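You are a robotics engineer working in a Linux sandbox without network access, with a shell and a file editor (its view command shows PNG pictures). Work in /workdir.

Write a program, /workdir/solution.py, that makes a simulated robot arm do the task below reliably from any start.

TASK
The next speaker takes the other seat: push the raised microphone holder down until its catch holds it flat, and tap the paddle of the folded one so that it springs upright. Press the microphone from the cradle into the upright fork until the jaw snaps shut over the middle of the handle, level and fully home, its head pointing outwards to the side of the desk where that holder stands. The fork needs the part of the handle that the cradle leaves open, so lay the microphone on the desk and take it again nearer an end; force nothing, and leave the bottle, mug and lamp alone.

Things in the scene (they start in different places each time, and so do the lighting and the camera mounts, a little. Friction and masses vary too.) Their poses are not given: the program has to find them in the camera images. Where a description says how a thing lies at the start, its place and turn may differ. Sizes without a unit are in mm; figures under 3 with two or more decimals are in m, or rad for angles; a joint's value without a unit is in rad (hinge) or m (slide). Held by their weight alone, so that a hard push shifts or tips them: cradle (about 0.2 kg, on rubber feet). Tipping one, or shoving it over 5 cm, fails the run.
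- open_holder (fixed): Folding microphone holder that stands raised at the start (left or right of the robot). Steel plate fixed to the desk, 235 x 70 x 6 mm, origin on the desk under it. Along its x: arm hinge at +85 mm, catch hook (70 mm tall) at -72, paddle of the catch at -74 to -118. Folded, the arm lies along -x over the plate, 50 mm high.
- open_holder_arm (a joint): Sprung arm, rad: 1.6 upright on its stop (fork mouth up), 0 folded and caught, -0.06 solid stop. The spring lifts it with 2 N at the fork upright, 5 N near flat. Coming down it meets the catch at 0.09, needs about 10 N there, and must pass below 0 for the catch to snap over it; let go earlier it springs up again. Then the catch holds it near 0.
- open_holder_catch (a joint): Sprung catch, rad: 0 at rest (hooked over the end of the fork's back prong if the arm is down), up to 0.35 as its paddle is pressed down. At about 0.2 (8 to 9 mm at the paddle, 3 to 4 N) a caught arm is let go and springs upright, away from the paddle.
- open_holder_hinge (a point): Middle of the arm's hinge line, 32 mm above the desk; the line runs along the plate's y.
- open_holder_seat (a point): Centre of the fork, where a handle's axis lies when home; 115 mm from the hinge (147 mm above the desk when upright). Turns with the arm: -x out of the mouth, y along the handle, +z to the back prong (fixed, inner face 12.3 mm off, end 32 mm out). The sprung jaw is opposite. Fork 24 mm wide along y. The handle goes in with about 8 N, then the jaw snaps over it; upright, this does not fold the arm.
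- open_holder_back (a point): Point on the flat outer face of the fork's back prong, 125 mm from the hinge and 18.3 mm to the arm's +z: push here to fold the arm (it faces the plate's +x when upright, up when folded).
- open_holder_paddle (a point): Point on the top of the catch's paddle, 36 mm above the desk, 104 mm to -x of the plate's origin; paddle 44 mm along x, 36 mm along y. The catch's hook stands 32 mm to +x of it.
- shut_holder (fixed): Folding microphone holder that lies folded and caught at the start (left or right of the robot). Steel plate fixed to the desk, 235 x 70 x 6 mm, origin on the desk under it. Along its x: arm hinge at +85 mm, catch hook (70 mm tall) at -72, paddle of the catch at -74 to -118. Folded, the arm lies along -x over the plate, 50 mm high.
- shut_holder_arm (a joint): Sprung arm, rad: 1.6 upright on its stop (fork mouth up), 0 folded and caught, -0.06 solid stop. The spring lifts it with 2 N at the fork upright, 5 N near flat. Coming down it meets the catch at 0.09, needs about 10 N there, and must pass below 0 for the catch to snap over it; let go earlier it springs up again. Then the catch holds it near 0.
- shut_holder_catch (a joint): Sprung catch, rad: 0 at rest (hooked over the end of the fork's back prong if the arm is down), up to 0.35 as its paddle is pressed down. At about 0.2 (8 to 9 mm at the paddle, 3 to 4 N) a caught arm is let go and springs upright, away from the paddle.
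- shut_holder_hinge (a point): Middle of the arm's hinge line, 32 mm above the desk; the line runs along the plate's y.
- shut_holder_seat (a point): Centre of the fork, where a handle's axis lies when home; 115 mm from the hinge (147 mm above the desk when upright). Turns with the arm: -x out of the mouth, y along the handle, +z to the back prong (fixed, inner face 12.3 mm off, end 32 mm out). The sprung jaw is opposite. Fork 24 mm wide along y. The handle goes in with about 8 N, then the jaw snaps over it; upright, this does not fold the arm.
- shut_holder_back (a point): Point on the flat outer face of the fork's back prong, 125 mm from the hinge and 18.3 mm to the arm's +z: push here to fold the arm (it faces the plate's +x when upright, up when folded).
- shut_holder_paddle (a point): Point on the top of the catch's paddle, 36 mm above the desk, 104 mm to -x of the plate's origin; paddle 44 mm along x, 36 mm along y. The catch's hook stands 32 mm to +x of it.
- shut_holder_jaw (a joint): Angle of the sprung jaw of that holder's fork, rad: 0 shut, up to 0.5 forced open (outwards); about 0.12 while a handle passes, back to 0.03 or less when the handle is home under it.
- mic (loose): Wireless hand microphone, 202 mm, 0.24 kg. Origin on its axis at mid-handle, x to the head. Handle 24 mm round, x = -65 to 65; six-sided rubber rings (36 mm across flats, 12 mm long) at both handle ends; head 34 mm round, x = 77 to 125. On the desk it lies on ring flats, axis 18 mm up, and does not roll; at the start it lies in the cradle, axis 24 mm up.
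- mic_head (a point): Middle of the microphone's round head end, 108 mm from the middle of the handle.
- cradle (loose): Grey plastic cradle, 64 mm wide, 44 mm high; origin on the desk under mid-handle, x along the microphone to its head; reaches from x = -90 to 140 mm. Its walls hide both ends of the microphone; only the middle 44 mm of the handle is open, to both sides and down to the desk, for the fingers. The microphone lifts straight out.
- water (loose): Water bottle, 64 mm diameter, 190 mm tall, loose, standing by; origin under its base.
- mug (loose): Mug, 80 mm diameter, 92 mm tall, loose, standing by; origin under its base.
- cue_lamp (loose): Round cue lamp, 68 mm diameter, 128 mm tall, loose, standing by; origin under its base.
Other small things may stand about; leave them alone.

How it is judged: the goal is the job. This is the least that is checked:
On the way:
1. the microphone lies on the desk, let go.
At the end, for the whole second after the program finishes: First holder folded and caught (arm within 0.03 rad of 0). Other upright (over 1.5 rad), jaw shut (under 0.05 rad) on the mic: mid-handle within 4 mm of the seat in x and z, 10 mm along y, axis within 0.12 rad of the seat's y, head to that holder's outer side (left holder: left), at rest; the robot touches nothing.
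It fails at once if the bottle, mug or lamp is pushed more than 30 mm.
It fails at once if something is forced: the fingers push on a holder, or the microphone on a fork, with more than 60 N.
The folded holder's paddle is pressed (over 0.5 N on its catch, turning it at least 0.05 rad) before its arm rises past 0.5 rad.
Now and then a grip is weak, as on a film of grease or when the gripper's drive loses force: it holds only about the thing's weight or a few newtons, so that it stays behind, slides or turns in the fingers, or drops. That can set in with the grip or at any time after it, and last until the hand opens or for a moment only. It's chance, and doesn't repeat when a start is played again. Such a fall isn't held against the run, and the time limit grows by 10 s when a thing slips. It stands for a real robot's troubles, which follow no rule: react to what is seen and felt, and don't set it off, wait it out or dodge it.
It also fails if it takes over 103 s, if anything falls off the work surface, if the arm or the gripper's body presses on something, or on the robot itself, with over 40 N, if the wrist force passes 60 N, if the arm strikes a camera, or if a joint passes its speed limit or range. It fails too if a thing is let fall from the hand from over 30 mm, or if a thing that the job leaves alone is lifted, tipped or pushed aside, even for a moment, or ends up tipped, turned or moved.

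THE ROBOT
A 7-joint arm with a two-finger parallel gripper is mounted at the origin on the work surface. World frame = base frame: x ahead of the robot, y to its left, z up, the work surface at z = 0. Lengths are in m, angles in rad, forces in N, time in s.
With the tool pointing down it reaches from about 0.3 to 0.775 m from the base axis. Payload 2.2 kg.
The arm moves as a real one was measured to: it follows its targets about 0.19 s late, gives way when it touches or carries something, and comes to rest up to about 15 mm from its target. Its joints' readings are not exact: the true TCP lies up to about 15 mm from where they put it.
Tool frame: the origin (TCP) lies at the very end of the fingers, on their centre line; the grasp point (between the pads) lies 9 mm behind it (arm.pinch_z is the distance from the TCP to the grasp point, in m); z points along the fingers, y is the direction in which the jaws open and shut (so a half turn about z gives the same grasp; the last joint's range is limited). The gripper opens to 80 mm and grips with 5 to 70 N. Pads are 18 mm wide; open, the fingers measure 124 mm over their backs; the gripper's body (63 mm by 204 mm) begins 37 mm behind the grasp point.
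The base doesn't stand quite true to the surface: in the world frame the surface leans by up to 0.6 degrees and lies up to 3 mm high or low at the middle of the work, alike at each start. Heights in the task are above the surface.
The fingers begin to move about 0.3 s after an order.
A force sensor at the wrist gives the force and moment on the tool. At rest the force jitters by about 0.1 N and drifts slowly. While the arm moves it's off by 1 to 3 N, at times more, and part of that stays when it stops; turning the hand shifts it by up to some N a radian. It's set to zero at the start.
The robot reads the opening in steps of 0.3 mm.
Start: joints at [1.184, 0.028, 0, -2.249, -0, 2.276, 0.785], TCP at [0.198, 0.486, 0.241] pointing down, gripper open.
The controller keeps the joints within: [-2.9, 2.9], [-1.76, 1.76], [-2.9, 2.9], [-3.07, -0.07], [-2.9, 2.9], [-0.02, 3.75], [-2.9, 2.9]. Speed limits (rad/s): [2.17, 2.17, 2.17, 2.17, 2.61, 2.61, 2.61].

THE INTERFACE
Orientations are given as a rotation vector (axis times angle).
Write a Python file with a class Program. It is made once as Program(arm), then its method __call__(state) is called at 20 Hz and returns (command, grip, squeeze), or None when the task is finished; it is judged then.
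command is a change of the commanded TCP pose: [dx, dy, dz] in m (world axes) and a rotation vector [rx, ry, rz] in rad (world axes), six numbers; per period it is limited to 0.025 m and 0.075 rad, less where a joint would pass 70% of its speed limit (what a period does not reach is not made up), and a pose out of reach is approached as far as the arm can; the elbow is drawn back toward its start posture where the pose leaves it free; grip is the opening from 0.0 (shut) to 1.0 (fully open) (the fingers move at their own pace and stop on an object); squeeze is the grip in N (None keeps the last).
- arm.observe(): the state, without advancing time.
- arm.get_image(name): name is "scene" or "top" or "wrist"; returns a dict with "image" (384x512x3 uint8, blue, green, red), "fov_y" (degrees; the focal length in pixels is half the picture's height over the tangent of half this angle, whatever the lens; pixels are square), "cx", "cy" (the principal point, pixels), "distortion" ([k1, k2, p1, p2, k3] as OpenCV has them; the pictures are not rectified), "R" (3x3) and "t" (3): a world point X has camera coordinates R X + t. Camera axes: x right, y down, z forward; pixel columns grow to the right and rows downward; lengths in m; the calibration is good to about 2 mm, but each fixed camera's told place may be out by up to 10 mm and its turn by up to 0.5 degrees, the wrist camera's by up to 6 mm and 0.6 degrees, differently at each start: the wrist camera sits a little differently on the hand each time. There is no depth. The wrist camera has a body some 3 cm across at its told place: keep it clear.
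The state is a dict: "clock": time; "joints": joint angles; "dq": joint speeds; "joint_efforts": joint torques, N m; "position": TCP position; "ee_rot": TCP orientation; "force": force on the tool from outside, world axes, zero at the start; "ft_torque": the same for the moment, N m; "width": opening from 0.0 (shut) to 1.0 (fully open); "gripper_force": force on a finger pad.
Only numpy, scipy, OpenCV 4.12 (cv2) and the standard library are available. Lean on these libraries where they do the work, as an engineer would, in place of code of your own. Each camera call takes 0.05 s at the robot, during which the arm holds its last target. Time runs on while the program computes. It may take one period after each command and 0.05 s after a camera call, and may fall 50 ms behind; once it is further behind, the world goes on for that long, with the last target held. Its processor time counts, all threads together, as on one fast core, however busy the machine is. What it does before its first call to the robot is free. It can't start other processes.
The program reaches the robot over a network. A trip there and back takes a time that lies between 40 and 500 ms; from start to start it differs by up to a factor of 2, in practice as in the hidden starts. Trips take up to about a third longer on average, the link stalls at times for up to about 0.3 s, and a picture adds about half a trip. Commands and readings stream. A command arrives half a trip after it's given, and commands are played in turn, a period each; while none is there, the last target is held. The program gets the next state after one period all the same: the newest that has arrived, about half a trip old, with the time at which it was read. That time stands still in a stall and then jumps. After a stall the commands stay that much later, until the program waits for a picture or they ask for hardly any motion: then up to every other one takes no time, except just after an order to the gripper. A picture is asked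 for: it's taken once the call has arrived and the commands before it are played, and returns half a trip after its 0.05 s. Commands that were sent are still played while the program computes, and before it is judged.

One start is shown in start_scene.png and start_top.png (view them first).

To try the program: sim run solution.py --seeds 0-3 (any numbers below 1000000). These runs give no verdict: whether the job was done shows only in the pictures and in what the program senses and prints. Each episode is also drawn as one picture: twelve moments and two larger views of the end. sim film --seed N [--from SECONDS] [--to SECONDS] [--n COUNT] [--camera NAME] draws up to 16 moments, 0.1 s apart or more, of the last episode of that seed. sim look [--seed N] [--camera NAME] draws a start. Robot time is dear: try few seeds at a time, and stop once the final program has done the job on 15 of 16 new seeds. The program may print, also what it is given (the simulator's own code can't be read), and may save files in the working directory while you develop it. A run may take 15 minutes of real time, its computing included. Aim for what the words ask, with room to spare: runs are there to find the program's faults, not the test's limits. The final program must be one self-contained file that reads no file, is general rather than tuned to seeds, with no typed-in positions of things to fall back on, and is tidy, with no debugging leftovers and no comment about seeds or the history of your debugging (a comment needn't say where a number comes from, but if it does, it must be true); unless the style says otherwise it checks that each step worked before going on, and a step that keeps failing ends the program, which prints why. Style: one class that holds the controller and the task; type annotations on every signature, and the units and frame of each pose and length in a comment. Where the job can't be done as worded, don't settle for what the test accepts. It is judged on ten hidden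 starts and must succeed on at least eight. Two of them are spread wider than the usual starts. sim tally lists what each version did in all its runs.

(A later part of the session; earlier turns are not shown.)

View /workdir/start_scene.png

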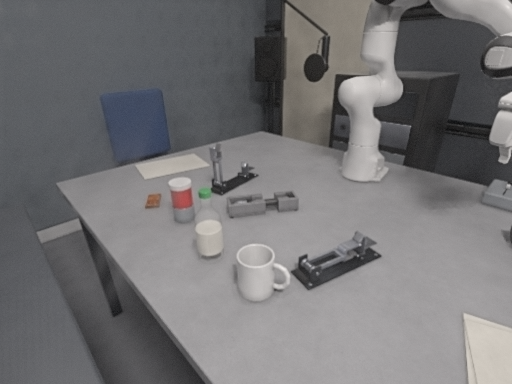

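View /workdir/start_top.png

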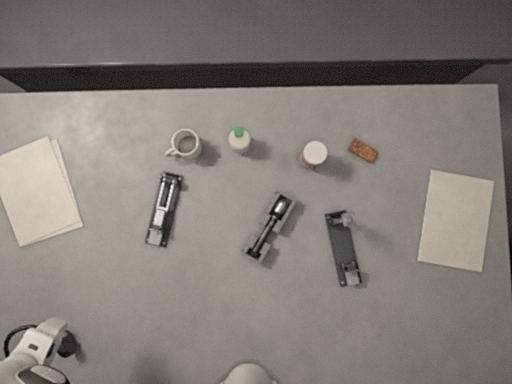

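```bash
cd /workdir && cat -n solution.py | sed -n 1,400p
```

```bash
cd /workdir && cat -n solution.py | sed -n 400,900p
```

```bash
cd /workdir && cat devtail.py r.sh show.py; sim tally
```

```text
     1	"""Change seats: fold one microphone holder, raise the other, and clip the microphone into it.
     2	
     3	Conventions
     4	-----------
     5	Lengths are in m, angles in rad, forces in N and times in s, unless a comment says mm or px.
     6	A pose is [x, y, z, yaw, pitch, roll] (intrinsic z-y-x), in the world frame unless stated.
     7	The hand frame has its origin at the TCP, x towards the wrist camera and z up, away from the
     8	fingertips, so a hand that points straight down has zero pitch and roll.
     9	Holder, cradle and microphone frames are those of the task description.
    10	
    11	The top camera finds things roughly. Each is then measured with the wrist camera, by fitting
    12	its outline to the picture, so that most of the error of the joint readings cancels.
    13	"""
    14	import itertools
    15	from collections import deque
    16	from collections.abc import Generator, Sequence
    17	from typing import Any
    18	
    19	import cv2
    20	import numpy as np
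    21	from scipy.optimize import least_squares
    22	from scipy.spatial.transform import Rotation
    23	
    24	Array = np.ndarray
    25	View = dict[str, Any]
    26	Command = tuple[Array, float, float]
    27	# A convex part of a model: (layer, shade, corners in m in the thing's frame). It hides the
    28	# parts in lower layers, and those in its own that lie further from the camera along x.
    29	# Its shade says how it looks against its surroundings.
    30	Part = tuple[int, int | None, Array]
    31	DARK, LIGHT, EITHER, UNSEEN = 1, -1, 0, None
    32	
    33	PERIOD = 0.05
    34	FLIP = Rotation.from_euler("x", np.pi)  # tool frame in the hand frame
    35	FULL_OPENING = 0.08
    36	
    37	
    38	# ---------------------------------------------------------------- poses and shapes
    39	
    40	def pose(x: float = 0.0, y: float = 0.0, z: float = 0.0,
    41	         yaw: float = 0.0, pitch: float = 0.0) -> Array:
    42	    """A pose (m, rad) without roll."""
    43	    return np.array([x, y, z, yaw, pitch, 0.0])
    44	
    45	
    46	def attitude(frame: Array) -> Rotation:
    47	    return Rotation.from_euler("ZYX", frame[3:])
    48	
    49	
    50	def as_pose(origin: Array, turn: Rotation, near_yaw: float) -> Array:
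    51	    """The pose of this origin (m) and turn, with its yaw within half a turn of near_yaw."""
    52	    yaw, pitch, roll = turn.as_euler("ZYX")
    53	    return np.r_[origin, near_yaw + (yaw - near_yaw + np.pi) % (2 * np.pi) - np.pi, pitch, roll]
    54	
    55	
    56	def place(frame: Array, points: Array) -> Array:
    57	    """Points (m) given in the frame, expressed in the frame's parent."""
    58	    return frame[:3] + points @ attitude(frame).as_matrix().T
    59	
    60	
    61	def compose(frame: Array, local: Array) -> Array:
    62	    """A pose given in the frame, expressed in the frame's parent."""
    63	    return as_pose(place(frame, local[:3]), attitude(frame) * attitude(local), frame[3] + local[3])
    64	
    65	
    66	def inverse(frame: Array) -> Array:
    67	    """The pose of the frame's parent in the frame."""
    68	    back = attitude(frame).inv()
    69	    return as_pose(-back.apply(frame[:3]), back, -frame[3])
    70	
    71	
    72	def level(frame: Array) -> Array:
    73	    return pose(*frame[:4])
    74	
    75	
    76	def unrolled(frame: Array) -> Array:
    77	    return pose(*frame[:5])
    78	
    79	
    80	def at_height(frame: Array, z: float) -> Array:
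    81	    """The pose moved to this world height (m)."""
    82	    return np.r_[frame[:2], z, frame[3:]]
    83	
    84	
    85	def box(xs: Sequence[float], ys: Sequence[float], zs: Sequence[float]) -> Array:
    86	    """Corners (m) of a box whose bounds are given in mm."""
    87	    return np.array(list(itertools.product(xs, ys, zs))) * 1e-3
    88	
    89	
    90	def lathe(profile: Sequence[tuple[float, float]], sides: int = 24) -> Array:
    91	    """Corners (m) of a body turned about x, from (x, radius) pairs in mm."""
    92	    turns = np.arange(sides) * 2 * np.pi / sides
    93	    return np.array([(x, r * np.cos(a), r * np.sin(a)) for x, r in profile for a in turns]) * 1e-3
    94	
    95	
    96	def slab(profile: Sequence[tuple[float, float]], half_width: float) -> Array:
    97	    """Corners (m) of a prism along y, from (x, z) pairs and its half width in mm."""
    98	    return np.array([(x, y, z) for x, z in profile for y in (-half_width, half_width)]) * 1e-3
    99	
   100	
   101	# ---------------------------------------------------------------- the things
   102	
   103	HINGE = np.array([0.085, 0.0, 0.032])  # m, holder frame
   104	PADDLE_Z = 0.036                       # m, holder frame, top of the paddle
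   105	UPRIGHT = 1.6                          # rad, arm on its stop
   106	SEAT_RADIUS = 0.115                    # m from the hinge
   107	BACK_FACE = 0.0183                     # m from the arm's centre line to the prong's outer face
   108	SEAT = pose(*(HINGE + SEAT_RADIUS * np.array([-np.cos(UPRIGHT), 0, np.sin(UPRIGHT)])))  # holder frame
   109	RAILS = 0.15                           # contrast that tells a folded arm from a bare plate
   110	MIC_ON_DESK, MIC_IN_CRADLE = 0.018, 0.024  # m, height of the microphone's axis
   111	
   112	RIVET = lathe([(0, 4.3)], 10)[:, [1, 2, 0]]  # m, about its own centre
   113	PLATE: list[Part] = [
   114	    (0, DARK, box((-120, 115), (-35, 35), (0, 6))),
   115	    *[(1, LIGHT, RIVET + (x, y, 0.007)) for x in (-0.108, 0.103) for y in (-0.027, 0.027)],
   116	    (2, UNSEEN, box((-119, -55), (-18, 18), (30, 36))),  # paddle
   117	    (2, UNSEEN, box((-78, -58), (-18, 18), (30, 70))),   # hook
   118	    (2, UNSEEN, box((72, 98), (-26, 26), (6, 42))),      # hinge
   119	    (2, UNSEEN, box((104, 119), (-21, 21), (0, 25)))]    # the arm's stop
   120	PLATE_RIM: list[Part] = [(0, EITHER, PLATE[0][2])]  # from above, glare can make a plate light
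   121	RAISED: list[Part] = PLATE + [
   122	    (2, UNSEEN, box((78, 96), (-17, 17), (30, 127))),    # arm
   123	    (2, UNSEEN, box((68, 108), (-13, 13), (127, 183)))]  # fork
   124	# The upright fork, in the level frame at its seat.
   125	PRONG_END = lathe([(-15, 0.1), (-14, 2.2), (-12, 3), (12, 3), (14, 2.2), (15, 0.1)], 12)[:, [1, 0, 2]]
   126	FORK: list[Part] = [
   127	    (2, EITHER, PRONG_END + (0.0162, 0.0, 0.0315)),
   128	    (2, EITHER, slab([(-19, 36.6), (-21.3, 36), (-11, 9), (-8.3, 10)], 12)),  # the jaw's flare
   129	    (1, EITHER, slab([(11.8, -18), (17.8, -18), (19.2, 31), (13.2, 31)], 12)),  # back prong
   130	    (1, EITHER, box((-18.8, 17.8), (-12, 12), (-18, -12.5))),                 # floor
   131	    (1, UNSEEN, box((-19, -9), (-12, 12), (-13, 10)))]                        # foot of the jaw
   132	HEAD = lathe([(80, 17), (108, 17), (114.5, 15.7), (120, 12), (123.7, 6.5), (125, 0.1)])
   133	MIC: list[Part] = [
   134	    (0, DARK, lathe([(-77, 20.4), (-65, 20.4)], 6)),
   135	    (0, DARK, lathe([(-64, 12), (57.7, 12)])),
   136	    (0, LIGHT, lathe([(57.8, 12.3), (60.3, 12.3)])),  # bright band
   137	    (0, DARK, lathe([(65, 20.4), (77, 20.4)], 6)),
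   138	    (0, LIGHT, lathe([(77.1, 17), (79, 17)])),        # where the head meets its ring
   139	    (1, UNSEEN, lathe([(78.5, 17.2), (81, 17.2)])),   # no edge between that and the rest
   140	    (0, EITHER, HEAD)]                                # from near, the head mirrors the desk
   141	MIC_RINGS: list[Part] = [MIC[0], MIC[3]]  # clear of the handle's highlight and shadow
   142	MIC_AFAR: list[Part] = [MIC[0], MIC[1], MIC[3], (0, DARK, HEAD)]
   143	CRADLE: list[Part] = [  # the dark openings in its top, and the bare middle of the handle
   144	    (1, DARK, box((58, 132), (-23, 23), (44,))),
   145	    (1, DARK, box((-82, -58), (-23, 23), (44,))),
   146	    (1, DARK, box((22, 58), (-14, 14), (44,))),
   147	    (1, DARK, box((-58, -22), (-14, 14), (44,))),
   148	    *[(2, UNSEEN, box((x - 1, x + 1), (-14, 14), (44,))) for x in (-58, -22, 22, 58)],
   149	    (0, DARK, lathe([(-24, 12), (24, 12)]) + (0.0, 0.0, MIC_IN_CRADLE))]
   150	PAD = slab([(8.8, 3), (5.8, 0), (-5.8, 0), (-8.8, 3), (-8.8, 18), (8.8, 18)], 5)  # m, from its tip
   151	FINGERTIPS: list[Part] = [  # hand frame, fully open: the black pads, and what hides their backs
   152	    part for side in (-1, 1) for part in (
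   153	        (0, DARK, PAD + (0.0, side * 0.0453, 0.0)),
   154	        (1, UNSEEN, box((-11, 11), (side * 49, side * 70), (-2, 30))))]
   155	
   156	
   157	# ---------------------------------------------------------------- vision
   158	
   159	# How far (m, rad) each entry of a first guess of a pose may be out.
   160	ON_DESK = np.array([0.02, 0.02, 0.01, 0.1, 0.004, 0.004])
   161	LOOSE = np.array([0.02, 0.02, 0.02, 0.1, 0.1, 0.02])
   162	NEAR = np.array([0.005, 0.005, 0.003, 0.02, 0.004, 0.01])
   163	IN_HAND = np.array([0.003, 0.002, 0.002, 0.005, 0.03, 0.02])
   164	
   165	
   166	def variants(yaws: Sequence[float] = (0.0,), heights: Sequence[float] = (0.0,)) -> list[Array]:
   167	    """Every combination of these changes (rad, m) to a pose."""
   168	    return [pose(z=z, yaw=yaw) for yaw, z in itertools.product(yaws, heights)]
   169	
   170	
   171	def make_view(shot: dict[str, Any]) -> View:
   172	    """Log brightness of a picture, with its camera: rot (world to camera), eye (m, world)."""
   173	    grey = cv2.cvtColor(shot["image"], cv2.COLOR_BGR2GRAY).astype(np.float32)
   174	    rot = np.array(shot["R"])
   175	    return {"log": np.log(cv2.GaussianBlur(grey, (0, 0), 0.8) + 25.0),
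   176	            "focal": grey.shape[0] / 2 / np.tan(np.radians(shot["fov_y"]) / 2),
   177	            "centre": np.array([shot["cx"], shot["cy"]]),
   178	            "distortion": np.array(shot["distortion"], float),
   179	            "limit": np.array(grey.shape[::-1]) - 4.0,  # px, last usable column and row
   180	            "rot": rot, "eye": -rot.T @ shot["t"]}
   181	
   182	
   183	def camera_pose(view: View) -> Array:
   184	    """World pose of the view's camera."""
   185	    return as_pose(view["eye"], Rotation.from_matrix(view["rot"].T), 0.0)
   186	
   187	
   188	def project(view: View, points: Array) -> Array:
   189	    """Pixels of world points (m)."""
   190	    k1, k2, p1, p2, k3 = view["distortion"]
   191	    cam = (points - view["eye"]) @ view["rot"].T
   192	    ray = cam[..., :2] / np.maximum(cam[..., 2:], 0.01)
   193	    r2 = np.minimum((ray ** 2).sum(-1, keepdims=True), 1.5)  # held beyond the picture's corners
   194	    skew = np.array([p2, p1])
   195	    gain = 1 + r2 * (k1 + r2 * (k2 + r2 * k3)) + 2 * (ray @ skew)[..., None]
   196	    return view["centre"] + view["focal"] * (ray * gain + r2 * skew)
   197	
   198	
   199	def unproject(view: View, pixels: Array, z: float) -> Array:
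   200	    """World points (m) at height z that are seen at these pixels."""
   201	    rays = cv2.undistortPoints(((pixels - view["centre"]) / view["focal"]).reshape(-1, 1, 2),
   202	                               np.eye(3), view["distortion"])[:, 0]
   203	    rays = np.c_[rays, np.ones(len(rays))] @ view["rot"]
   204	    return view["eye"] + rays * (z - view["eye"][2]) / rays[:, 2:]
   205	
   206	
   207	def sample(view: View, pixels: Array) -> Array:
   208	    """Log brightness at a two-dimensional array of pixels."""
   209	    return cv2.remap(view["log"], pixels.astype(np.float32), None, cv2.INTER_LINEAR,
   210	                     borderMode=cv2.BORDER_REPLICATE)
   211	
   212	
   213	def outline(view: View, frame: Array, model: list[Part], spacing: float = 4.0) -> Array:
   214	    """Visible outline of a model at this pose, about every `spacing` px.
   215	
   216	    Each row is a point (m, the thing's frame), its outward normal in the picture, and its shade.
   217	    """
   218	    turn = attitude(frame).as_matrix()
   219	    eye_x = (view["eye"] - frame[:3]) @ turn[:, 0]
   220	    ranks = [layer - max(c[:, 0].min() - eye_x, eye_x - c[:, 0].max(), 0.0) for layer, _, c in model]
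   221	    hulls = []
   222	    for _, _, corners in model:
   223	        pixels = project(view, frame[:3] + corners @ turn.T)
   224	        order = cv2.convexHull(pixels.astype(np.float32), returnPoints=False)[:, 0]
   225	        sides = np.roll(pixels[order], -1, 0) - pixels[order]
   226	        lengths = np.linalg.norm(sides, axis=1) + 1e-9
   227	        normals = np.c_[sides[:, 1], -sides[:, 0]] / lengths[:, None]
   228	        hulls.append((corners[order], lengths, normals, (pixels[order] * normals).sum(1)))
   229	    rows = []
   230	    for rank, (_, shade, _), (corners, lengths, normals, _) in zip(ranks, model, hulls):
   231	        if shade is UNSEEN:
   232	            continue
   233	        ends = np.r_[0, np.cumsum(lengths)]
   234	        count = int(np.clip(ends[-1] / spacing, min(24, ends[-1] / 1.2), 200))
   235	        along = (np.arange(count) + 0.5) * ends[-1] / count
   236	        points = np.column_stack([np.interp(along, ends, np.r_[c, c[0]]) for c in corners.T])
   237	        pixels = project(view, frame[:3] + points @ turn.T)
   238	        seen = (pixels > 4).all(1) & (pixels < view["limit"]).all(1)
   239	        for other_rank, (_, _, faces, offsets) in zip(ranks, hulls):
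   240	            if other_rank > rank:
   241	                seen &= (pixels @ faces.T - offsets).max(1) > 0.5
   242	        rows.append(np.c_[points, normals[np.searchsorted(ends, along) - 1], np.full(count, shade)][seen])
   243	    return np.vstack(rows)
   244	
   245	
   246	def balance(normals: Array) -> Array:
   247	    """Weights, summing to 1, that let the few edges across a long thing count like those along it."""
   248	    scatter = normals.T @ normals / len(normals) + 0.03 * np.eye(2)
   249	    weights = (normals @ np.linalg.inv(scatter) * normals).sum(1)
   250	    return weights / weights.sum()
   251	
   252	
   253	def sweep(view: View, frame: Array, model: list[Part], reach: Sequence[int],
   254	          tries: Sequence[Array] = (pose(),), blur: float = 1.5,
   255	          faint: float = 0.03) -> tuple[Array, float]:
   256	    """Best pose of a model, and its score (0 to 1), from matching the direction of its edges.
   257	
   258	    The model is slid level by up to `reach` px (columns, rows) from its pose plus each of the tries.
   259	    The picture is blurred by `blur` px, and edges with less slope than `faint` per px count less.
   260	    """
   261	    smooth = cv2.GaussianBlur(view["log"], (0, 0), blur)
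   262	    slope = (cv2.Sobel(smooth, -1, 1, 0) + 1j * cv2.Sobel(smooth, -1, 0, 1)) / 8
   263	    slope = slope / np.hypot(np.abs(slope), faint)
   264	    signed = model[0][1] != EITHER
   265	    slope = slope if signed else slope ** 2
   266	    reach = np.array(reach)
   267	    fields = [np.pad(part, ((reach[1],) * 2, (reach[0],) * 2)).astype(np.float32)
   268	              for part in (slope.real, slope.imag)]
   269	    best, best_score = frame, 0.0
   270	    for change in tries:
   271	        trial = frame + change
   272	        edge = outline(view, trial, model, spacing=2.0)
   273	        edge = edge[edge[:, 5] != EITHER] if signed else edge
   274	        if len(edge) < 20:
   275	            continue
   276	        points = place(trial, edge[:, :3])
   277	        pixels = np.rint(project(view, points)).astype(int)
   278	        low, high = pixels.min(0), pixels.max(0) + 1
   279	        normal = edge[:, 3] + 1j * edge[:, 4]
   280	        normal = (normal * edge[:, 5] if signed else normal ** 2) * balance(edge[:, 3:5])
   281	        kernel = np.zeros((high - low)[::-1], np.complex64)
   282	        np.add.at(kernel, tuple((pixels - low).T[::-1]), normal)
   283	        far = high + 2 * reach
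   284	        scores = sum(cv2.matchTemplate(field[low[1]:far[1], low[0]:far[0]], part.copy(), cv2.TM_CCORR)
   285	                     for field, part in zip(fields, (kernel.real, kernel.imag)))
   286	        _, score, _, peak = cv2.minMaxLoc(scores)
   287	        if score > best_score:
   288	            middle = points.mean(0)
   289	            moved = unproject(view, project(view, middle) + peak - reach, middle[2])[0]
   290	            best, best_score = trial + pose(*(moved - middle)), score
   291	    return best, best_score
   292	
   293	
   294	def refine(view: View, frame: Array, model: list[Part], spread: Array,
   295	           reaches: Sequence[int] = (7, 4, 2)) -> tuple[Array, float]:
   296	    """Fit a model's outline to the edges within `reaches` px of it, round by round.
   297	
   298	    spread is how far each entry of the starting pose may be out (m, rad).
   299	    Returns the pose and the share of the outline that lies on an edge.
   300	    """
   301	    start, share = frame, 0.0
   302	    for reach in reaches:
   303	        edge = outline(view, frame, model)
   304	        if len(edge) < 20:
   305	            return frame, 0.0
   306	        points, normals, shades = edge[:, :3], edge[:, 3:5], edge[:, 5:]
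   307	        pixels = project(view, place(frame, points))
   308	        steps = np.arange(-reach - 0.5, reach + 0.6, 0.5)
   309	        line = sample(view, pixels[:, None] + steps[:, None] * normals[:, None])
   310	        steps, slope = steps[1:-1], line[:, 2:] - line[:, :-2]
   311	        slope = np.where(shades == EITHER, np.abs(slope), slope * shades)
   312	        peak = (slope * np.exp(-0.5 * (steps / reach) ** 2)).argmax(1).clip(1, len(steps) - 2)
   313	        before, top, after = (slope[np.arange(len(edge)), peak + k] for k in (-1, 0, 1))
   314	        found = top > 0.015
   315	        between = np.clip(0.25 * (before - after) / np.minimum(before - 2 * top + after, -1e-6), -0.5, 0.5)
   316	        goal = (pixels * normals).sum(1) + steps[peak] + between
   317	
   318	        def misses(trial: Array) -> Array:
   319	            """Distance (px) from each outline point to its edge."""
   320	            return (project(view, place(trial, points)) * normals).sum(1) - goal
   321	
   322	        def cost(change: Array) -> Array:
   323	            miss = misses(start + change * spread)[found] / (reach / 4)
   324	            return np.r_[reach / 6 * np.sign(miss) * np.sqrt(np.log1p(miss ** 2)), change]
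   325	
   326	        frame = start + spread * least_squares(cost, (frame - start) / spread, max_nfev=6, ftol=1e-3).x
   327	        share = float(balance(normals) @ (found & (np.abs(misses(frame)) < 1.5)))
   328	    return frame, share
   329	
   330	
   331	def rail_contrast(view: View, holder: Array) -> float:
   332	    """Contrast across the middle of a holder's plate: high when the arm lies over it."""
   333	    grid = np.stack(np.meshgrid(np.arange(-0.03, 0.05, 0.003), np.arange(-0.021, 0.022, 0.003),
   334	                                [0.02], indexing="ij"), -1)[:, :, 0]  # m, holder frame
   335	    return float(sample(view, project(view, place(holder, grid))).std(1).mean())
   336	
   337	
   338	def find_seat(view: View, holder: Array) -> Array:
   339	    """World pose of an upright holder's seat, with the holder's yaw, from the fork's own outline."""
   340	    expected = level(compose(holder, SEAT))
   341	    seat, _ = sweep(view, expected, FORK, (18, 18), blur=0.7)
   342	    seat, share = refine(view, seat, FORK, np.array([0.003, 0.003, 0.0003, 0.002, 0.002, 0.002]), (3, 2))
   343	    return level(seat) if share > 0.45 else expected
   344	
   345	
   346	def band_contrast(view: View, mic: Array) -> float:
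   347	    """Contrast along the handle just behind the head's ring, where the bright band is."""
   348	    grid = np.stack(np.meshgrid(np.arange(0.05, 0.0625, 0.001), np.arange(-0.006, 0.007, 0.002),
   349	                                [0.011], indexing="ij"), -1)[:, :, 0]  # m, microphone frame
   350	    profile = sample(view, project(view, place(mic, grid))).mean(1)
   351	    return float(profile.max() - np.median(profile[:4]))
   352	
   353	
   354	def search_mic(view: View, guess: Array) -> tuple[Array, float]:
   355	    """World pose and quality of a microphone that has fallen or slid from about the guess (world).
   356	
   357	    It is taken to lie flat on the desk unless it fits clearly better propped up on something.
   358	    """
   359	    flat = at_height(level(guess), MIC_ON_DESK + 0.003)
   360	    mic, score = sweep(view, flat, MIC_RINGS, (110, 70), variants(np.arange(-8, 9) * 0.04), 1.5, 0.12)
   361	    ways = [pose(z=lift + 0.07 * abs(slope), pitch=slope)
   362	            for lift in (0.0, 0.015, 0.03) for slope in (-0.3, -0.15, 0.0, 0.15, 0.3)]
   363	    propped, propped_score = sweep(view, mic, MIC_RINGS, (25, 25), ways, 1.5, 0.12)
   364	    mic, spread = (propped, LOOSE) if propped_score > score + 0.1 else (mic, ON_DESK)
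   365	    flipped = compose(mic, pose(yaw=np.pi))
   366	    mic = flipped if band_contrast(view, flipped) > band_contrast(view, mic) else mic
   367	    return refine(view, mic, MIC, spread, (3, 2))
   368	
   369	
   370	def is_home(mic: Array, home: Array) -> bool:
   371	    """Whether the microphone is in the fork (world poses). Short of home, the jaw holds it higher."""
   372	    return bool((np.abs(compose(inverse(home), mic)[:5]) < (0.009, 0.007, 0.009, 0.1, 0.1)).all())
   373	
   374	
   375	def free_spot(view: View, cradle: Array, seat: Array) -> Array:
   376	    """A pose (world) for the microphone on bare desk, handy for the cradle and the seat."""
   377	    edges = np.hypot(cv2.Sobel(view["log"], -1, 1, 0), cv2.Sobel(view["log"], -1, 0, 1)) / 8 > 0.035
   378	    room = cv2.distanceTransform((~edges).astype(np.uint8), cv2.DIST_L2, 5) * view["eye"][2] / view["focal"]
   379	    # m, microphone frame: the microphone, and the gripper's body at either grip
   380	    footprint = np.vstack([box(range(-80, 130, 20), (-20, 20), (0,)),
   381	                           box((-30, 0, 40, 75), range(-100, 101, 25), (0,))])
   382	    spots = np.array([(r * np.cos(b), r * np.sin(b), 0.0)
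   383	                      for r in np.arange(0.37, 0.58, 0.02) for b in np.arange(-1.0, 1.01, 0.04)])
   384	    spots = spots[(spots[:, 0] < 0.5) & (np.abs(spots[:, 1]) < 0.42)]
   385	    bearings = np.arctan2(spots[:, 1], spots[:, 0])
   386	    detour = np.linalg.norm(spots - cradle[:3], axis=1) + np.linalg.norm(spots - seat[:3], axis=1)
   387	    cramped = np.maximum(0.45 - np.linalg.norm(spots, axis=1), 0.0)  # near the base the wrist is near singular
   388	    best, best_merit = cradle, -np.inf
   389	    for yaw in np.linspace(cradle[3], seat[3], 7):
   390	        pixels = project(view, spots[:, None] + place(pose(yaw=yaw), footprint))
   391	        clearance = cv2.remap(room, pixels.astype(np.float32), None, cv2.INTER_LINEAR).min(1)
   392	        merit = np.minimum(clearance, 0.06) - 0.02 * detour - 0.2 * cramped - 0.002 * abs(yaw - seat[3])
   393	        merit[np.abs(yaw - bearings) > 1.7] = -np.inf
   394	        k = merit.argmax()
   395	        if merit[k] > best_merit and clearance[k] > 0.012:
   396	            best, best_merit = pose(*spots[k, :2], MIC_ON_DESK, yaw), merit[k]
   397	    if best_merit == -np.inf:
   398	        raise RuntimeError("no bare desk to lay the microphone on")
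   399	    return best
   400
```

```text
   400	
   401	
   402	# ---------------------------------------------------------------- the robot
   403	
   404	SAFE_Z = 0.22         # m, world: TCP height at which a held microphone clears everything
   405	CARRY_Z = 0.175       # m, world: the same while both holders are folded
   406	MID_GRIP = pose(x=0.003, z=-0.009)  # the hand in the microphone's frame, at mid-handle
   407	END_GRIP = pose(x=0.044, z=-0.008)  # the same near the head, where the hand clears the fork
   408	OPEN = 0.06           # m, between the pads
   409	FIRM, SLACK = 65.0, 10.0  # N, squeeze
   410	FRICTION = np.array([0.012, 0.012, 0.012, 0.04, 0.04, 0.04])  # m, rad: the hand may rest this far off
   411	ATTEMPTS = 3
   412	
   413	
   414	class Program:
   415	    """The controller and the task. Each step is a generator that yields one command a period."""
   416	
   417	    def __init__(self, arm: Any) -> None:
   418	        self.arm = arm
   419	        self.state = arm.observe()
   420	        self.fresh = False                 # whether the last state was a new one
   421	        self.lean = np.zeros(3)            # rad, true hand against read: radial, tangential, up
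   422	        self.goal = self.hand()            # world pose where the hand should be
   423	        self.sent = self.goal.copy()       # world pose commanded so far, as the joints read it
   424	        self.trim = np.zeros(6)            # m and rad, added to the goal against friction and sag
   425	        self.trail = deque([self.goal] * 18, maxlen=18)  # recent goals
   426	        self.forces = deque([np.zeros(3)], maxlen=8)     # recent readings, N, world axes
   427	        self.tare = np.zeros(3)            # N, world axes
   428	        self.opening, self.squeeze = FULL_OPENING, FIRM  # m, N
   429	        self.mount = pose()                # wrist camera in the hand frame, as told
   430	        self.mount_fix = pose()            # the fingers as seen, in the hand frame as told
   431	        self.finger_row = np.inf           # px, where the fingers begin in the wrist picture
   432	        self.steps = self.task()
   433	
   434	    def __call__(self, state: dict[str, Any]) -> Command | None:
   435	        self.fresh = state["clock"] > self.state["clock"]
   436	        self.state = state
   437	        self.forces.append(np.array(state["force"]))
   438	        try:
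   439	            return next(self.steps, None)
   440	        except RuntimeError as reason:
   441	            print(f"Stopped at {state['clock']:.1f} s: {reason}.")
   442	            return None
   443	
   444	    # ------------------------------------------------------------ sensing
   445	
   446	    def leaned(self, hand: Array, sign: float = 1.0) -> Array:
   447	        """The true world pose of the hand from the read one, or with sign -1 the reverse.
   448	
   449	        The lean is measured high above the desk and fades towards it, as the forearm steepens.
   450	        """
   451	        bearing, fade = np.arctan2(hand[1], hand[0]), min(1.0, 0.2 + hand[2] / 0.25)
   452	        lean = Rotation.from_rotvec(sign * fade * Rotation.from_euler("z", bearing).apply(self.lean))
   453	        return as_pose(hand[:3], lean * attitude(hand), hand[3])
   454	
   455	    def hand(self) -> Array:
   456	        """World pose of the hand, with its yaw counted within the last joint's range."""
   457	        origin = np.array(self.state["position"])
   458	        turn = Rotation.from_rotvec(self.state["ee_rot"]) * FLIP
   459	        return self.leaned(as_pose(origin, turn, np.arctan2(origin[1], origin[0]) + np.pi / 4))
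   460	
   461	    def force(self) -> Array:
   462	        """Force on the hand (N, world axes) since the last tare, lightly smoothed."""
   463	        return np.mean(list(self.forces)[-2:], axis=0) - self.tare
   464	
   465	    def zero_force(self) -> None:
   466	        self.tare = np.mean(self.forces, axis=0)
   467	
   468	    def gap(self) -> float:
   469	        """Distance between the pads (m)."""
   470	        return self.state["width"] * FULL_OPENING
   471	
   472	    def holding(self) -> bool:
   473	        """Whether the pads are a handle's width apart."""
   474	        return 0.019 < self.gap() < 0.029
   475	
   476	    def wrist_view(self) -> View:
   477	        """A wrist picture with the corrected camera pose, and the hand's world pose at the time."""
   478	        view = make_view(self.arm.get_image("wrist"))
   479	        hand = compose(camera_pose(view), inverse(self.mount))
   480	        view["hand"] = self.leaned(as_pose(hand[:3], attitude(hand), self.goal[3]))
   481	        camera = compose(compose(view["hand"], inverse(self.mount_fix)), self.mount)
   482	        view["eye"], view["rot"] = camera[:3], attitude(camera).as_matrix().T
   483	        view["limit"][1] = self.finger_row - 6
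   484	        return view
   485	
   486	    def calibrate_mount(self) -> None:
   487	        """Correct the wrist camera's mount from where it sees the open fingertips."""
   488	        view, hand = make_view(self.arm.get_image("wrist")), self.hand()
   489	        self.mount = compose(inverse(hand), camera_pose(view))
   490	        seen, _ = sweep(view, hand, FINGERTIPS, (40, 40), blur=2.5)
   491	        seen, share = refine(view, seen, FINGERTIPS, np.array([0.004] * 3 + [0.005] * 3), (10, 5, 3))
   492	        self.mount_fix = compose(inverse(hand), seen)
   493	        if share < 0.3 or np.linalg.norm(self.mount_fix[:3]) > 0.013:
   494	            raise RuntimeError("the wrist camera does not see the fingertips")
   495	        self.finger_row = project(view, place(seen, box((9,), (-45, 45), (0,))))[:, 1].min()
   496	
   497	    def survey(self) -> tuple[View, Array, Array, Array]:
   498	        """The top view, and rough world poses of the cradle, the raised and the folded holder."""
   499	        view = make_view(self.arm.get_image("top"))
   500	        turns = variants(np.radians(np.arange(-54, 55, 3)))
   501	        metre = view["focal"] / view["eye"][2]  # px per m on the desk
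   502	        reach = (int(0.3 * metre), int(0.22 * metre))
   503	        cradle, score = sweep(view, pose(0.5), CRADLE, reach, turns, 0.3)
   504	        found = [sweep(view, pose(0.5, cradle[1] + side * 0.37), PLATE_RIM, reach, turns, 0.3)
   505	                 for side in (-1, 1)]
   506	        holders, scores = zip(*found)
   507	        if min(score, *scores) < 0.15:
   508	            raise RuntimeError("the top camera does not show the cradle and both holders")
   509	        raised, folded = (holders[k] for k in np.argsort([rail_contrast(view, h) for h in holders]))
   510	        return view, cradle, raised, folded
   511	
   512	    # ------------------------------------------------------------ motion
   513	
   514	    def tick(self, goal: Array, trim_height: bool = False) -> Generator[Command, None, None]:
   515	        """Command one period. At low speed, the hand's distance from its recent path is trimmed away."""
   516	        self.goal = goal
   517	        self.trail.append(goal)
   518	        scale = np.array([1, 1, 1, 0.2, 0.2, 0.2])  # m per m and per rad
   519	        if self.fresh and np.linalg.norm((self.trail[0] - self.trail[-6]) * scale) < 0.06:
   520	            errors = np.array(self.trail)[:-5] - self.hand()
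   521	            error = errors[np.linalg.norm(errors * scale, axis=1).argmin()]
   522	            error[2] *= trim_height
   523	            self.trim = self.trim + 1.3 * PERIOD * np.clip(error, -0.02 / scale, 0.02 / scale)
   524	        step = self.leaned(goal + self.trim, -1.0) - self.sent
   525	        target = self.sent + step / max(1.0, np.linalg.norm(step[:3]) / 0.024, np.linalg.norm(step[3:]) / 0.072)
   526	        turn = attitude(target) * attitude(self.sent).inv()
   527	        change, self.sent = np.r_[target[:3] - self.sent[:3], turn.as_rotvec()], target
   528	        yield change, self.opening / FULL_OPENING, self.squeeze
   529	
   530	    def retrim(self, change: Array) -> None:
   531	        """Shift part of the command (m, rad) from the goal to the trim; the next move then applies it."""
   532	        self.trim, self.goal = self.trim + change, self.goal - change
   533	        self.trail = deque([goal - change for goal in self.trail], maxlen=self.trail.maxlen)
   534	
   535	    def hold(self, duration: float) -> Generator[Command, None, None]:
   536	        for _ in range(round(duration / PERIOD)):
   537	            yield from self.tick(self.goal)
   538	
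   539	    def settle(self, tolerance: float, patience: float) -> Generator[Command, None, None]:
   540	        """Wait, up to `patience` s, until the hand rests within the tolerance (m) of its goal."""
   541	        allowed = np.array([tolerance, tolerance, 0.0025, *[10 * tolerance] * 3])  # m, rad
   542	        errors = deque(maxlen=4)
   543	        for _ in range(round(patience / PERIOD)):
   544	            if self.fresh:
   545	                errors.append(self.goal - self.hand())
   546	            if len(errors) == 4 and (np.abs(errors) < allowed).all() and np.ptp(errors, axis=0)[2] < 0.001:
   547	                return
   548	            yield from self.tick(self.goal, trim_height=self.force()[2] < 4.0)
   549	
   550	    def move(self, *waypoints: Array, speed: float = 0.25,
   551	             limit: float = 25.0) -> Generator[Command, None, bool]:
   552	        """Move through world poses at a mean speed (m/s), rounding the corners.
   553	
   554	        Returns False, having backed off, if the force passes the limit (N).
   555	        """
   556	        start = self.goal
   557	        path = np.vstack([start, *waypoints])
   558	        legs = np.diff(path, axis=0)
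   559	        lengths = np.linalg.norm(legs[:, :3], axis=1)
   560	        swings = np.diff(np.arctan2(path[:, 1], path[:, 0]))  # rad, about the base
   561	        durations = np.maximum.reduce([lengths / speed, 2.2 * np.sqrt(lengths), np.abs(swings) / 0.6,
   562	                                       np.abs(legs[:, 3] - swings) / 0.95, np.abs(legs[:, 3:]).max(1) / 0.88,
   563	                                       np.full(len(legs), PERIOD)])
   564	        overlaps = 0.35 * np.minimum(durations[:-1], durations[1:])
   565	        begins = np.r_[0, np.cumsum(durations[:-1] - overlaps)]
   566	        for k in range(int(np.ceil((begins[-1] + durations[-1]) / PERIOD))):
   567	            if np.linalg.norm(self.force()) > limit:
   568	                for goal in list(self.trail)[::-1]:
   569	                    yield from self.tick(goal)
   570	                return False
   571	            phase = np.clip(((k + 1) * PERIOD - begins) / durations, 0, 1)
   572	            yield from self.tick(start + (0.5 - 0.5 * np.cos(np.pi * phase)) @ legs)
   573	        return True
   574	
   575	    def go(self, *waypoints: Array, speed: float = 0.25) -> Generator[Command, None, None]:
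   576	        """A move through what should be free space."""
   577	        if not (yield from self.move(*waypoints, speed=speed)):
   578	            raise RuntimeError("the hand ran into something")
   579	
   580	    def travel(self, goal: Array) -> Generator[Command, None, None]:
   581	        """Go to a world pose, crossing the desk at a safe height."""
   582	        up, over = ([at_height(end, SAFE_Z)] if end[2] < SAFE_Z - 0.01 else [] for end in (self.goal, goal))
   583	        yield from self.go(*up, *over, goal)
   584	
   585	    def press(self, floor: float, limit: float, speed: float) -> Generator[Command, None, bool]:
   586	        """Go down at a speed (m/s) to a force limit (N; True) or a TCP height (m, world; False)."""
   587	        while self.force()[2] < limit and np.linalg.norm(self.force()) < 30.0:
   588	            if self.hand()[2] < floor or self.goal[2] < floor - 0.06:
   589	                return False
   590	            yield from self.tick(self.goal - pose(z=speed * PERIOD * self.fresh))
   591	        return True
   592	
   593	    def rise(self, z: float) -> Generator[Command, None, None]:
   594	        """Come up out of a contact to a TCP height (m, world)."""
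   595	        yield from self.move(at_height(self.goal, z), limit=np.inf)
   596	
   597	    def fingers(self, opening: float) -> Generator[Command, None, None]:
   598	        """Move the fingers to an opening (m) and wait until they stop."""
   599	        self.opening, self.squeeze = opening, FIRM
   600	        before, gaps = self.gap(), deque(maxlen=3)
   601	        for _ in range(50):
   602	            yield from self.tick(self.goal)
   603	            if self.fresh:
   604	                gaps.append(self.gap())
   605	            stopped = len(gaps) == 3 and np.ptp(gaps) < 0.0005 and abs(self.gap() - before) > 0.002
   606	            if stopped or abs(self.gap() - opening) < 0.003:
   607	                return
   608	
   609	    def reachable(self, hand: Array) -> Array:
   610	        """The world pose with its yaw brought into the last joint's range."""
   611	        middle = np.arctan2(hand[1], hand[0]) + np.pi / 4
   612	        hand = as_pose(hand[:3], attitude(hand), middle)
   613	        hand[3] = np.clip(hand[3], middle - 2.8, middle + 2.8)
   614	        return hand
   615	
   616	    # ------------------------------------------------------------ looking
   617	
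   618	    def viewpoint(self, thing: Array, x: float, distance: float) -> Array:
   619	        """World pose of the hand that shows a thing's point x (m) from `distance` m, mid-picture."""
   620	        ray = attitude(self.mount).apply([0.0, -0.085, 1.0])  # hand frame, clear of the fingers
   621	        sight = self.mount[:3] + distance * ray / np.linalg.norm(ray)
   622	        centre = self.reachable(compose(level(thing), pose(x)))
   623	        return self.reachable(compose(centre, pose(*-sight)))
   624	
   625	    def measure(self, guess: Array, model: list[Part], spread: Array, reach: int,
   626	                tries: list[Array]) -> Generator[Command, None, tuple[View, Array, float]]:
   627	        """Let the arm stop and fit a model within `reach` px of a guess: view, world pose, quality."""
   628	        yield from self.hold(0.25)
   629	        view = self.wrist_view()
   630	        error = self.goal - view["hand"]  # beyond what friction explains, commands were cut short
   631	        self.retrim(error - np.clip(error, -FRICTION, FRICTION))
   632	        found, _ = sweep(view, guess, model, (reach, reach), tries)
   633	        return view, *refine(view, found, model, spread, (5, 3, 2))
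   634	
   635	    def locate(self, name: str, guess: Array, model: list[Part], x: float,
   636	               distance: float) -> Generator[Command, None, tuple[View, Array]]:
   637	        """Look at a thing that stands on the desk: the view and the thing's world pose."""
   638	        tries = variants((-0.05, -0.025, 0.0, 0.025, 0.05), (-0.005, 0.005))
   639	        for attempt in range(ATTEMPTS):
< truncated lines 241-261 >
...low["hand"]), compose(inverse(low["hand"]), seen_low)))
   661	
   662	    # ------------------------------------------------------------ the holders
   663	
   664	    def fold(self, holder: Array) -> Generator[Command, None, None]:
   665	        """Push the raised arm down along its arc with the shut fingertips until the catch holds it."""
   666	        def pushing(angle: float) -> Array:
   667	            """World pose of the hand whose rear fingertip edge lies on the back of the fork."""
   668	            outward = np.array([-np.cos(angle), 0, np.sin(angle)])
   669	            normal = np.array([np.sin(angle), 0, np.cos(angle)])
   670	            return compose(holder, pose(*(HINGE + 0.128 * outward + BACK_FACE * normal + (0.009, 0, 0))))
   671	
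   672	        for attempt in range(ATTEMPTS):
   673	            yield from self.travel(compose(pushing(UPRIGHT), pose(x=0.018)))
   674	            yield from self.hold(0.3)
   675	            self.zero_force()
   676	            free_trim = self.trim
   677	            yield from self.move(pushing(UPRIGHT), speed=0.06)
   678	            for angle in np.arange(UPRIGHT, 0.15, -0.55 * PERIOD):
   679	                if np.linalg.norm(self.force()) > 25.0:
   680	                    raise RuntimeError("the raised holder does not give way")
   681	                yield from self.tick(pushing(angle))
   682	            yield from self.move(at_height(pushing(0.0), self.goal[2]))
   683	            yield from self.press(pushing(-0.1)[2], 16.0 + 3 * attempt, 0.03)
   684	            yield from self.hold(0.2)
   685	            yield from self.rise(0.1)
   686	            self.retrim(free_trim - self.trim)
   687	            yield from self.travel(compose(holder, pose(0.03, 0.0, SAFE_Z)))
   688	            yield from self.hold(0.1)
   689	            if rail_contrast(self.wrist_view(), holder) > RAILS:
   690	                return
   691	        raise RuntimeError("the catch does not hold the raised holder down")
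   692	
   693	    def release(self, holder: Array, side: float) -> Generator[Command, None, Array]:
   694	        """Tap the folded holder's paddle; returns the world pose of the microphone when it is home."""
   695	        self.opening = 0.0
   696	        _, holder = yield from self.locate("folded holder", holder, PLATE, 0.0, 0.4)
   697	        # The hand is turned and kept to the paddle's far end, so that the springing arm passes
   698	        # beside the camera and in front of the gripper's body.
   699	        above = compose(holder, pose(-0.112, 0.003, PADDLE_Z + 0.025, 0.55))
   700	        for attempt in range(ATTEMPTS):
   701	            yield from self.go(at_height(above, 0.16), above)
   702	            yield from self.settle(0.003, 1.5)
   703	            self.zero_force()
   704	            free_trim = self.trim
   705	            yield from self.press(holder[2] + PADDLE_Z - 0.002 - 0.005 * attempt, 7.0 + 2 * attempt, 0.03)
   706	            yield from self.hold(0.15)
   707	            yield from self.rise(0.09)
   708	            self.retrim(free_trim - self.trim)
   709	            yield from self.travel(compose(holder, pose(0.05, side * 0.005, 0.245, side * np.pi / 2)))
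   710	            view, found, share = yield from self.measure(holder, RAISED, ON_DESK, 30, variants((-0.02, 0, 0.02)))
   711	            found = found if share > 0.5 else holder
   712	            if rail_contrast(view, found) < RAILS:
   713	                return compose(find_seat(view, found), pose(yaw=side * np.pi / 2))
   714	        raise RuntimeError("the folded holder does not spring up")
   715	
   716	    # ------------------------------------------------------------ the microphone
   717	
   718	    def look_for_mic(self, guess: Array, trusted: bool) -> Generator[Command, None, Array | None]:
   719	        """World pose of the microphone if the wrist camera finds it about the guess (world).
   720	
   721	        Unless a trusted guess fits well, other heights, slopes and headings are tried too.
   722	        """
   723	        self.opening = OPEN
   724	        yield from self.travel(self.viewpoint(guess, 0.024, 0.36 if guess[2] < 0.1 else 0.3))
   725	        view, mic, share = yield from self.measure(guess, MIC, ON_DESK, 70, variants(np.arange(-2, 3) * 0.035))
   726	        if not trusted or share < 0.58:
   727	            other, other_share = search_mic(view, guess)
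   728	            if other_share > share + 0.03:
   729	                mic, share = other, other_share
   730	        return mic if share > 0.52 else None
   731	
   732	    def find_mic(self, guess: Array | None, trusted: bool) -> Generator[Command, None, Array]:
   733	        """World pose of the microphone: near the guess, or else wherever the top camera shows it."""
   734	        mic = None if guess is None else (yield from self.look_for_mic(guess, trusted))
   735	        aside = -np.sign(self.goal[1]) or 1.0
   736	        for bearing in (1.1 * aside, -1.1 * aside):
   737	            if mic is not None:
   738	                break
   739	            self.opening = OPEN
   740	            yield from self.travel(pose(0.45 * np.cos(bearing), 0.45 * np.sin(bearing), 0.28,
   741	                                        np.clip(self.goal[3], bearing - 1.5, bearing + 2.5)))
   742	            view = make_view(self.arm.get_image("top"))
   743	            metre = view["focal"] / view["eye"][2]  # px per m on the desk
   744	            guess, score = sweep(view, pose(0.5, 0.0, MIC_ON_DESK), MIC_AFAR, (int(0.62 * metre), int(0.3 * metre)),
   745	                                 variants(np.radians(np.arange(0, 360, 6))), 0.3)
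   746	            if score > 0.4:
   747	                mic = yield from self.look_for_mic(guess, trusted=False)
   748	        if mic is None:
   749	            raise RuntimeError("the microphone is nowhere to be seen")
   750	        return mic
   751	
   752	    def in_hand(self, grip: Array) -> Generator[Command, None, Array | None]:
   753	        """The microphone's pose in the hand frame, or None if it has slid or turned from this grip."""
   754	        yield from self.hold(0.15)
   755	        if not self.holding():
   756	            return None
   757	        view = self.wrist_view()
   758	        heights = variants(heights=np.arange(-0.006, 0.01, 0.003))
   759	        mic, _ = sweep(view, compose(view["hand"], inverse(grip)), MIC, (14, 45), heights, 2.0)
   760	        mic, share = refine(view, mic, MIC, IN_HAND)
   761	        held = compose(inverse(view["hand"]), mic)
   762	        ring_height = place(held, np.array([0.071, 0.0, 0.0]))[2]  # m above the fingertips
   763	        print("held", held, round(share, 2), round(ring_height, 4))
   764	        steady = abs(held[0] + grip[0]) < 0.012 and 0.002 < ring_height < 0.022 and abs(held[4]) < 0.09
   765	        return held if steady and share > (0.56 if grip is END_GRIP else 0.4) else None
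   766	
   767	    def grasp(self, mic: Array, grip: Array, cradled: bool = False) -> Generator[Command, None, Array | None]:
   768	        """Take the microphone (world pose) and lift it a little; its pose in the hand, or None.
   769	
   770	        In the cradle its height is kept, because the dark slot makes the handle look nearer.
   771	        """
   772	        self.opening = OPEN
   773	        yield from self.travel(self.reachable(compose(unrolled(mic), grip)) + pose(z=0.06))
   774	        heights = variants(heights=(0.0,) if cradled else np.arange(-0.008, 0.009, 0.004))
   775	        _, near, share = yield from self.measure(mic, MIC, NEAR, 35, heights)
   776	        near = at_height(near, mic[2]) if cradled else near
   777	        hand = self.reachable(compose(unrolled(near if share > 0.45 else mic), grip))
   778	        yield from self.hold(0.2)
   779	        self.zero_force()
   780	        self.retrim(pose(z=self.goal[2] - self.hand()[2]))
   781	        if not (yield from self.move(hand, speed=0.045, limit=8.0)):
   782	            return None
   783	        yield from self.settle(0.002, 1.2)
   784	        yield from self.fingers(0.0)
   785	        if self.holding():
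   786	            yield from self.move(hand + pose(z=0.035), speed=0.06)
   787	            yield from self.hold(0.1)
   788	            held = yield from self.in_hand(grip)
   789	            if held is not None:
   790	                return held
   791	        if self.holding():
   792	            self.zero_force()
   793	            yield from self.set_down(hand[2], 0.03)
   794	        else:
   795	            yield from self.fingers(OPEN)
   796	        return None
   797	
   798	    def set_down(self, z: float, speed: float) -> Generator[Command, None, None]:
   799	        """Lower the microphone (m/s) until it rests, expected at TCP height z (m, world), and let go."""
   800	        yield from self.press(z - 0.015, 3.0, speed)
   801	        if self.hand()[2] > z + 0.012:  # one end touches first: let it turn level between the pads
   802	            self.squeeze = SLACK
   803	            yield from self.hold(0.3)
   804	            yield from self.press(z + 0.015, 12.0, 0.035)
   805	            yield from self.press(z - 0.015, 7.0, 0.02)
   806	        yield from self.rise(self.hand()[2] + 0.003)
   807	        yield from self.fingers(OPEN)
   808	
   809	    def lay(self, spot: Array, grip: Array) -> Generator[Command, None, Array | None]:
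   810	        """Lay the microphone, held in this grip, on the spot (world).
   811	
   812	        Returns its world pose, or None if it fell on the way.
   813	        """
   814	        hand = self.reachable(compose(spot, grip))
   815	        yield from self.go(at_height(hand, self.goal[2]))
   816	        steady = (yield from self.in_hand(grip)) is not None
   817	        if not self.holding():
   818	            return None
   819	        yield from self.go(hand + pose(z=0.028 if steady else 0.11))
   820	        yield from self.hold(0.4)
   821	        self.zero_force()
   822	        yield from self.set_down(hand[2], 0.022 if steady else 0.035)
   823	        return at_height(level(compose(self.hand(), inverse(grip))), spot[2])
   824	
   825	    def insert(self, home: Array, held: Array) -> Generator[Command, None, bool]:
   826	        """Press the microphone into the fork and let go (True), or else keep it and lift it clear.
   827	
   828	        home is its world pose in the fork, held its pose in the hand frame.
   829	        """
   830	        def hand_for(lift: float, shy: float) -> Array:
   831	            """World pose of the hand with the handle `lift` m above the seat, `shy` m towards the jaw."""
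   832	            return compose(compose(home, pose(y=np.sign(home[3]) * shy, z=lift)), inverse(unrolled(held)))
   833	
   834	        yield from self.travel(hand_for(0.08, 0.002))
   835	        held = yield from self.in_hand(END_GRIP)
   836	        if held is None:
   837	            return False
   838	        yield from self.go(hand_for(0.052, 0.002), speed=0.05)
   839	        yield from self.settle(0.0015, 2.0)
   840	        self.zero_force()
   841	        yield from self.move(hand_for(0.026, 0.001), speed=0.03)
   842	        bottomed = yield from self.press(hand_for(-0.007, 0.0)[2], 14.0, 0.02)
   843	        yield from self.hold(0.4)
   844	        bottomed = bottomed or self.force()[2] > 6.0
   845	        yield from self.rise(self.hand()[2] + 0.002)
   846	        held_now = yield from self.in_hand(END_GRIP)
   847	        print("depth", bottomed, held_now is not None and compose(inverse(home), compose(self.hand(), held_now)))
   848	        seated = bottomed and held_now is not None and is_home(compose(self.hand(), held_now), home)
   849	        if not seated and (yield from self.move(hand_for(0.08, 0.0), speed=0.06, limit=12.0)):
   850	            return False
   851	        yield from self.fingers(OPEN)  # also when the lift is resisted: then the jaw has it
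   852	        return True
   853	
   854	    # ------------------------------------------------------------ the job
   855	
   856	    def unload_cradle(self, cradle: Array, spot: Array) -> Generator[Command, None, Array]:
   857	        """Lay the microphone from the cradle on the spot; returns where it lies (world poses)."""
   858	        self.opening = OPEN
   859	        _, cradle = yield from self.locate("cradle", cradle, CRADLE, 0.025, 0.4)
   860	        mic = cradle + pose(z=MIC_IN_CRADLE)
   861	        for _ in range(ATTEMPTS + 1):
   862	            cradled = mic[2] < cradle[2] + MIC_IN_CRADLE + 0.015
   863	            mic = at_height(mic, cradle[2] + MIC_IN_CRADLE) if cradled else mic
   864	            held = yield from self.grasp(mic, MID_GRIP, cradled)
   865	            if held is not None:
   866	                # Drawing back first keeps the head away from what stands beyond the cradle.
   867	                up = at_height(self.goal, CARRY_Z)
   868	                yield from self.go(up, compose(up, pose(x=-np.clip(np.hypot(*up[:2]) - 0.4, 0.0, 0.1))))
   869	                laid = yield from self.lay(spot, MID_GRIP)
   870	                if laid is not None:
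   871	                    return laid
   872	            mic = yield from self.find_mic(mic if held is None else None, trusted=False)
   873	            if np.linalg.norm(mic[:2] - cradle[:2]) > 0.05:
   874	                return mic
   875	        raise RuntimeError("the microphone does not come out of the cradle")
   876	
   877	    def mount_mic(self, mic: Array, home: Array, spot: Array) -> Generator[Command, None, None]:
   878	        """Take the microphone near its head and clip it in, until it is seen at home (world poses)."""
   879	        mic = yield from self.find_mic(mic, trusted=True)
   880	        for _ in range(ATTEMPTS + 1):
   881	            held = yield from self.grasp(mic, END_GRIP)
   882	            clipped = held is not None and (yield from self.insert(home, held))
   883	            if clipped:
   884	                mic = home
   885	            elif held is not None:
   886	                mic = (yield from self.lay(spot, END_GRIP)) if self.holding() else None
   887	            mic = yield from self.find_mic(mic, trusted=clipped)
   888	            print("off", compose(inverse(home), mic))
   889	            if is_home(mic, home):
   890	                return
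   891	        raise RuntimeError("the microphone does not go home in the fork")
   892	
   893	    def task(self) -> Generator[Command, None, None]:
   894	        """The folded holder is raised only once the cradle is empty: its arm would be in the hand's way."""
   895	        self.calibrate_mount()
   896	        top, cradle, raised, folded = self.survey()
   897	        side = np.sign(folded[1] - raised[1])
   898	        spot = free_spot(top, cradle, compose(folded, SEAT + pose(yaw=side * np.pi / 2)))
   899	        self.opening = 0.0
   900	        raised = yield from self.calibrate_lean(raised)
```

```text

# ---- dev wrapper
import pickle, os, time
np.set_printoptions(precision=4, suppress=True, linewidth=170)
_L = {"log": [], "fits": [], "ev": [], "shots": []}
_mv, _rf, _rc, _P = make_view, refine, rail_contrast, Program
def make_view(shot):
    v = _mv(shot); v["idx"] = len(_L["shots"]); _L["shots"].append(shot); return v
def _name(m): return next((k for k, v in globals().items() if v is m and k.isupper()), "?")
def _now(): return _L["log"][-1][0]["clock"] if _L["log"] else 0
def refine(view, frame, model, *a, **k):
    r = _rf(view, frame, model, *a, **k)
    _L["fits"].append(({k: v for k, v in view.items() if k != "log"}, frame, r[0], r[1], _name(model), _now()))
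    return r
def rail_contrast(v, h):
    r = _rc(v, h); _L["ev"].append((_now(), "rails %.3f" % r)); return r
def _wrap(n):
    f = getattr(_P, n)
    def g(self, *a, **k):
        t = _now(); r = yield from f(self, *a, **k)
        s = r if not isinstance(r, tuple) else [x for x in r if not isinstance(x, dict)]
        _L["ev"].append((_now(), f"{n} ({_now()-t:.1f}s) -> {s}" + (f" F={self.force()} z={self.hand()[2]:.4f} floor={a[0]:.4f}" if n == "press" else f" err={(self.goal-self.hand())*1e3}" if n == "settle" else "")))
        return r
    return g
class Program(_P):
    def __call__(self, st):
        try:
            r = _P.__call__(self, st)
        except Exception:
            import traceback; traceback.print_exc(); r = None
        _L["log"].append((dict(st), self.goal.copy(), self.trim.copy(), self.hand(), self.force()))
        if r is None or st["clock"] > 101 and len(_L["log"]) % 100 == 0:
            _L["fix"] = self.mount_fix; _L["mount"] = self.mount
            import hashlib; h = hashlib.md5(_L["shots"][0]["R"].tobytes() + repr(_L["shots"][0]["cx"]).encode()).hexdigest()[:6]
            pickle.dump(_L, open(f"d/run_{h}.pkl", "wb")); print("ID", h, "lean", self.lean, "fix", self.mount_fix[:3])
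        return r
import inspect
for _n, _f in list(vars(_P).items()):
    if inspect.isgeneratorfunction(_f) and _n not in ("tick", "hold", "move", "go", "travel", "rise", "measure", "fingers", "task"): setattr(Program, _n, _wrap(_n))
cat solution.py devtail.py > dev.py; sim run dev.py --seeds $1 > d/out.txt; cat d/out.txt
python3 - <<'P'
import re,os
t=open('d/out.txt').read()
for b in re.split(r'(?m)^(?=seed \d+: )',t):
    m=re.match(r'seed (\d+)',b);i=re.search(r'ID (\w+)',b)
    if m and i: os.replace(f'd/run_{i[1]}.pkl',f'd/s{m[1]}.pkl')
P
import sys,pickle,solution
from t5 import *
from plot import plot
L=pickle.load(open(f'd/s{sys.argv[1]}.pkl','rb'))
ev=L['ev']+[(f[5],f'   FIT {f[4]} {f[2]} share {f[3]:.2f}') for f in L['fits']]
for t,e in sorted(ev,key=lambda e:e[0]): print('%.1f'%t,e)
print('fix',L['fix'],L['mount'])
o=[]
for v,f0,f,sh,n,t in L['fits']:
    d=draw(v,L['shots'][v['idx']]['image'],f,getattr(solution,n),1);cv2.putText(d,f'{t:.1f} {n} {sh:.2f}',(5,15),0,.5,(0,255,255));o.append(d)
while len(o)%4:o.append(o[0]*0)
cv2.imwrite('m.png',np.vstack([np.hstack(o[i:i+4]) for i in range(0,len(o),4)]))
lg=L['log']
if len(sys.argv)>2: lg=[l for l in lg if float(sys.argv[2])<l[0]['clock']<float(sys.argv[3])]
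t=[l[0]['clock'] for l in lg];G,T,H,F=(np.array([l[k] for l in lg]) for k in (1,2,3,4));Gd=np.r_[np.repeat(G[:1],7,0),G[:-7]]
plot(t,[('z goal,hand',np.c_[G[:,2],H[:,2]]),('err mm',np.clip((H-Gd)[:,:3]*1e3,-15,15)),('err rot',np.clip((H-Gd)[:,3:],-.06,.06)),('trim mm',T[:,:3]*1e3),('F',F),('T',[l[0]['ft_torque'] for l in lg]),('gap',[[l[0]['width']*80,l[0]['gripper_force']] for l in lg])],'m2.png',H=200)
version 1, ex1.py: 1 runs, on seeds 0; peak wrist force 1 N, highest fall 0 mm, largest shift of a thing to be left alone 0 mm
version 2, ex2.py: 1 runs, on seeds 0; peak wrist force 3 N, highest fall 0 mm, largest shift of a thing to be left alone 0 mm
version 3, dev.py: 1 runs, on seeds 0; peak wrist force 23 N, highest fall 0 mm, largest shift of a thing to be left alone 10 mm
version 4, dev.py: 1 runs, on seeds 0; peak wrist force 18 N, highest fall 0 mm, largest shift of a thing to be left alone 3 mm
version 5, dev.py: 2 runs, on seeds 0-1; peak wrist force 2 N, highest fall 0 mm, largest shift of a thing to be left alone 0 mm
version 6, dev.py: 1 runs, on seeds 0; peak wrist force 17 N, highest fall 0 mm, largest shift of a thing to be left alone 7 mm
version 7, dev.py: 4 runs, on seeds 1,54,71,92; peak wrist force 28 N, highest fall 0 mm, largest shift of a thing to be left alone 5 mm
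version 8, dev.py: 3 runs, on seeds 6,54,71; peak wrist force 52 N, highest fall 92 mm, largest shift of a thing to be left alone 4 mm
version 9, dev.py: 2 runs, on seeds 6,54; peak wrist force 26 N, highest fall 0 mm, largest shift of a thing to be left alone 3 mm
The program as it stands hasn't run.
```

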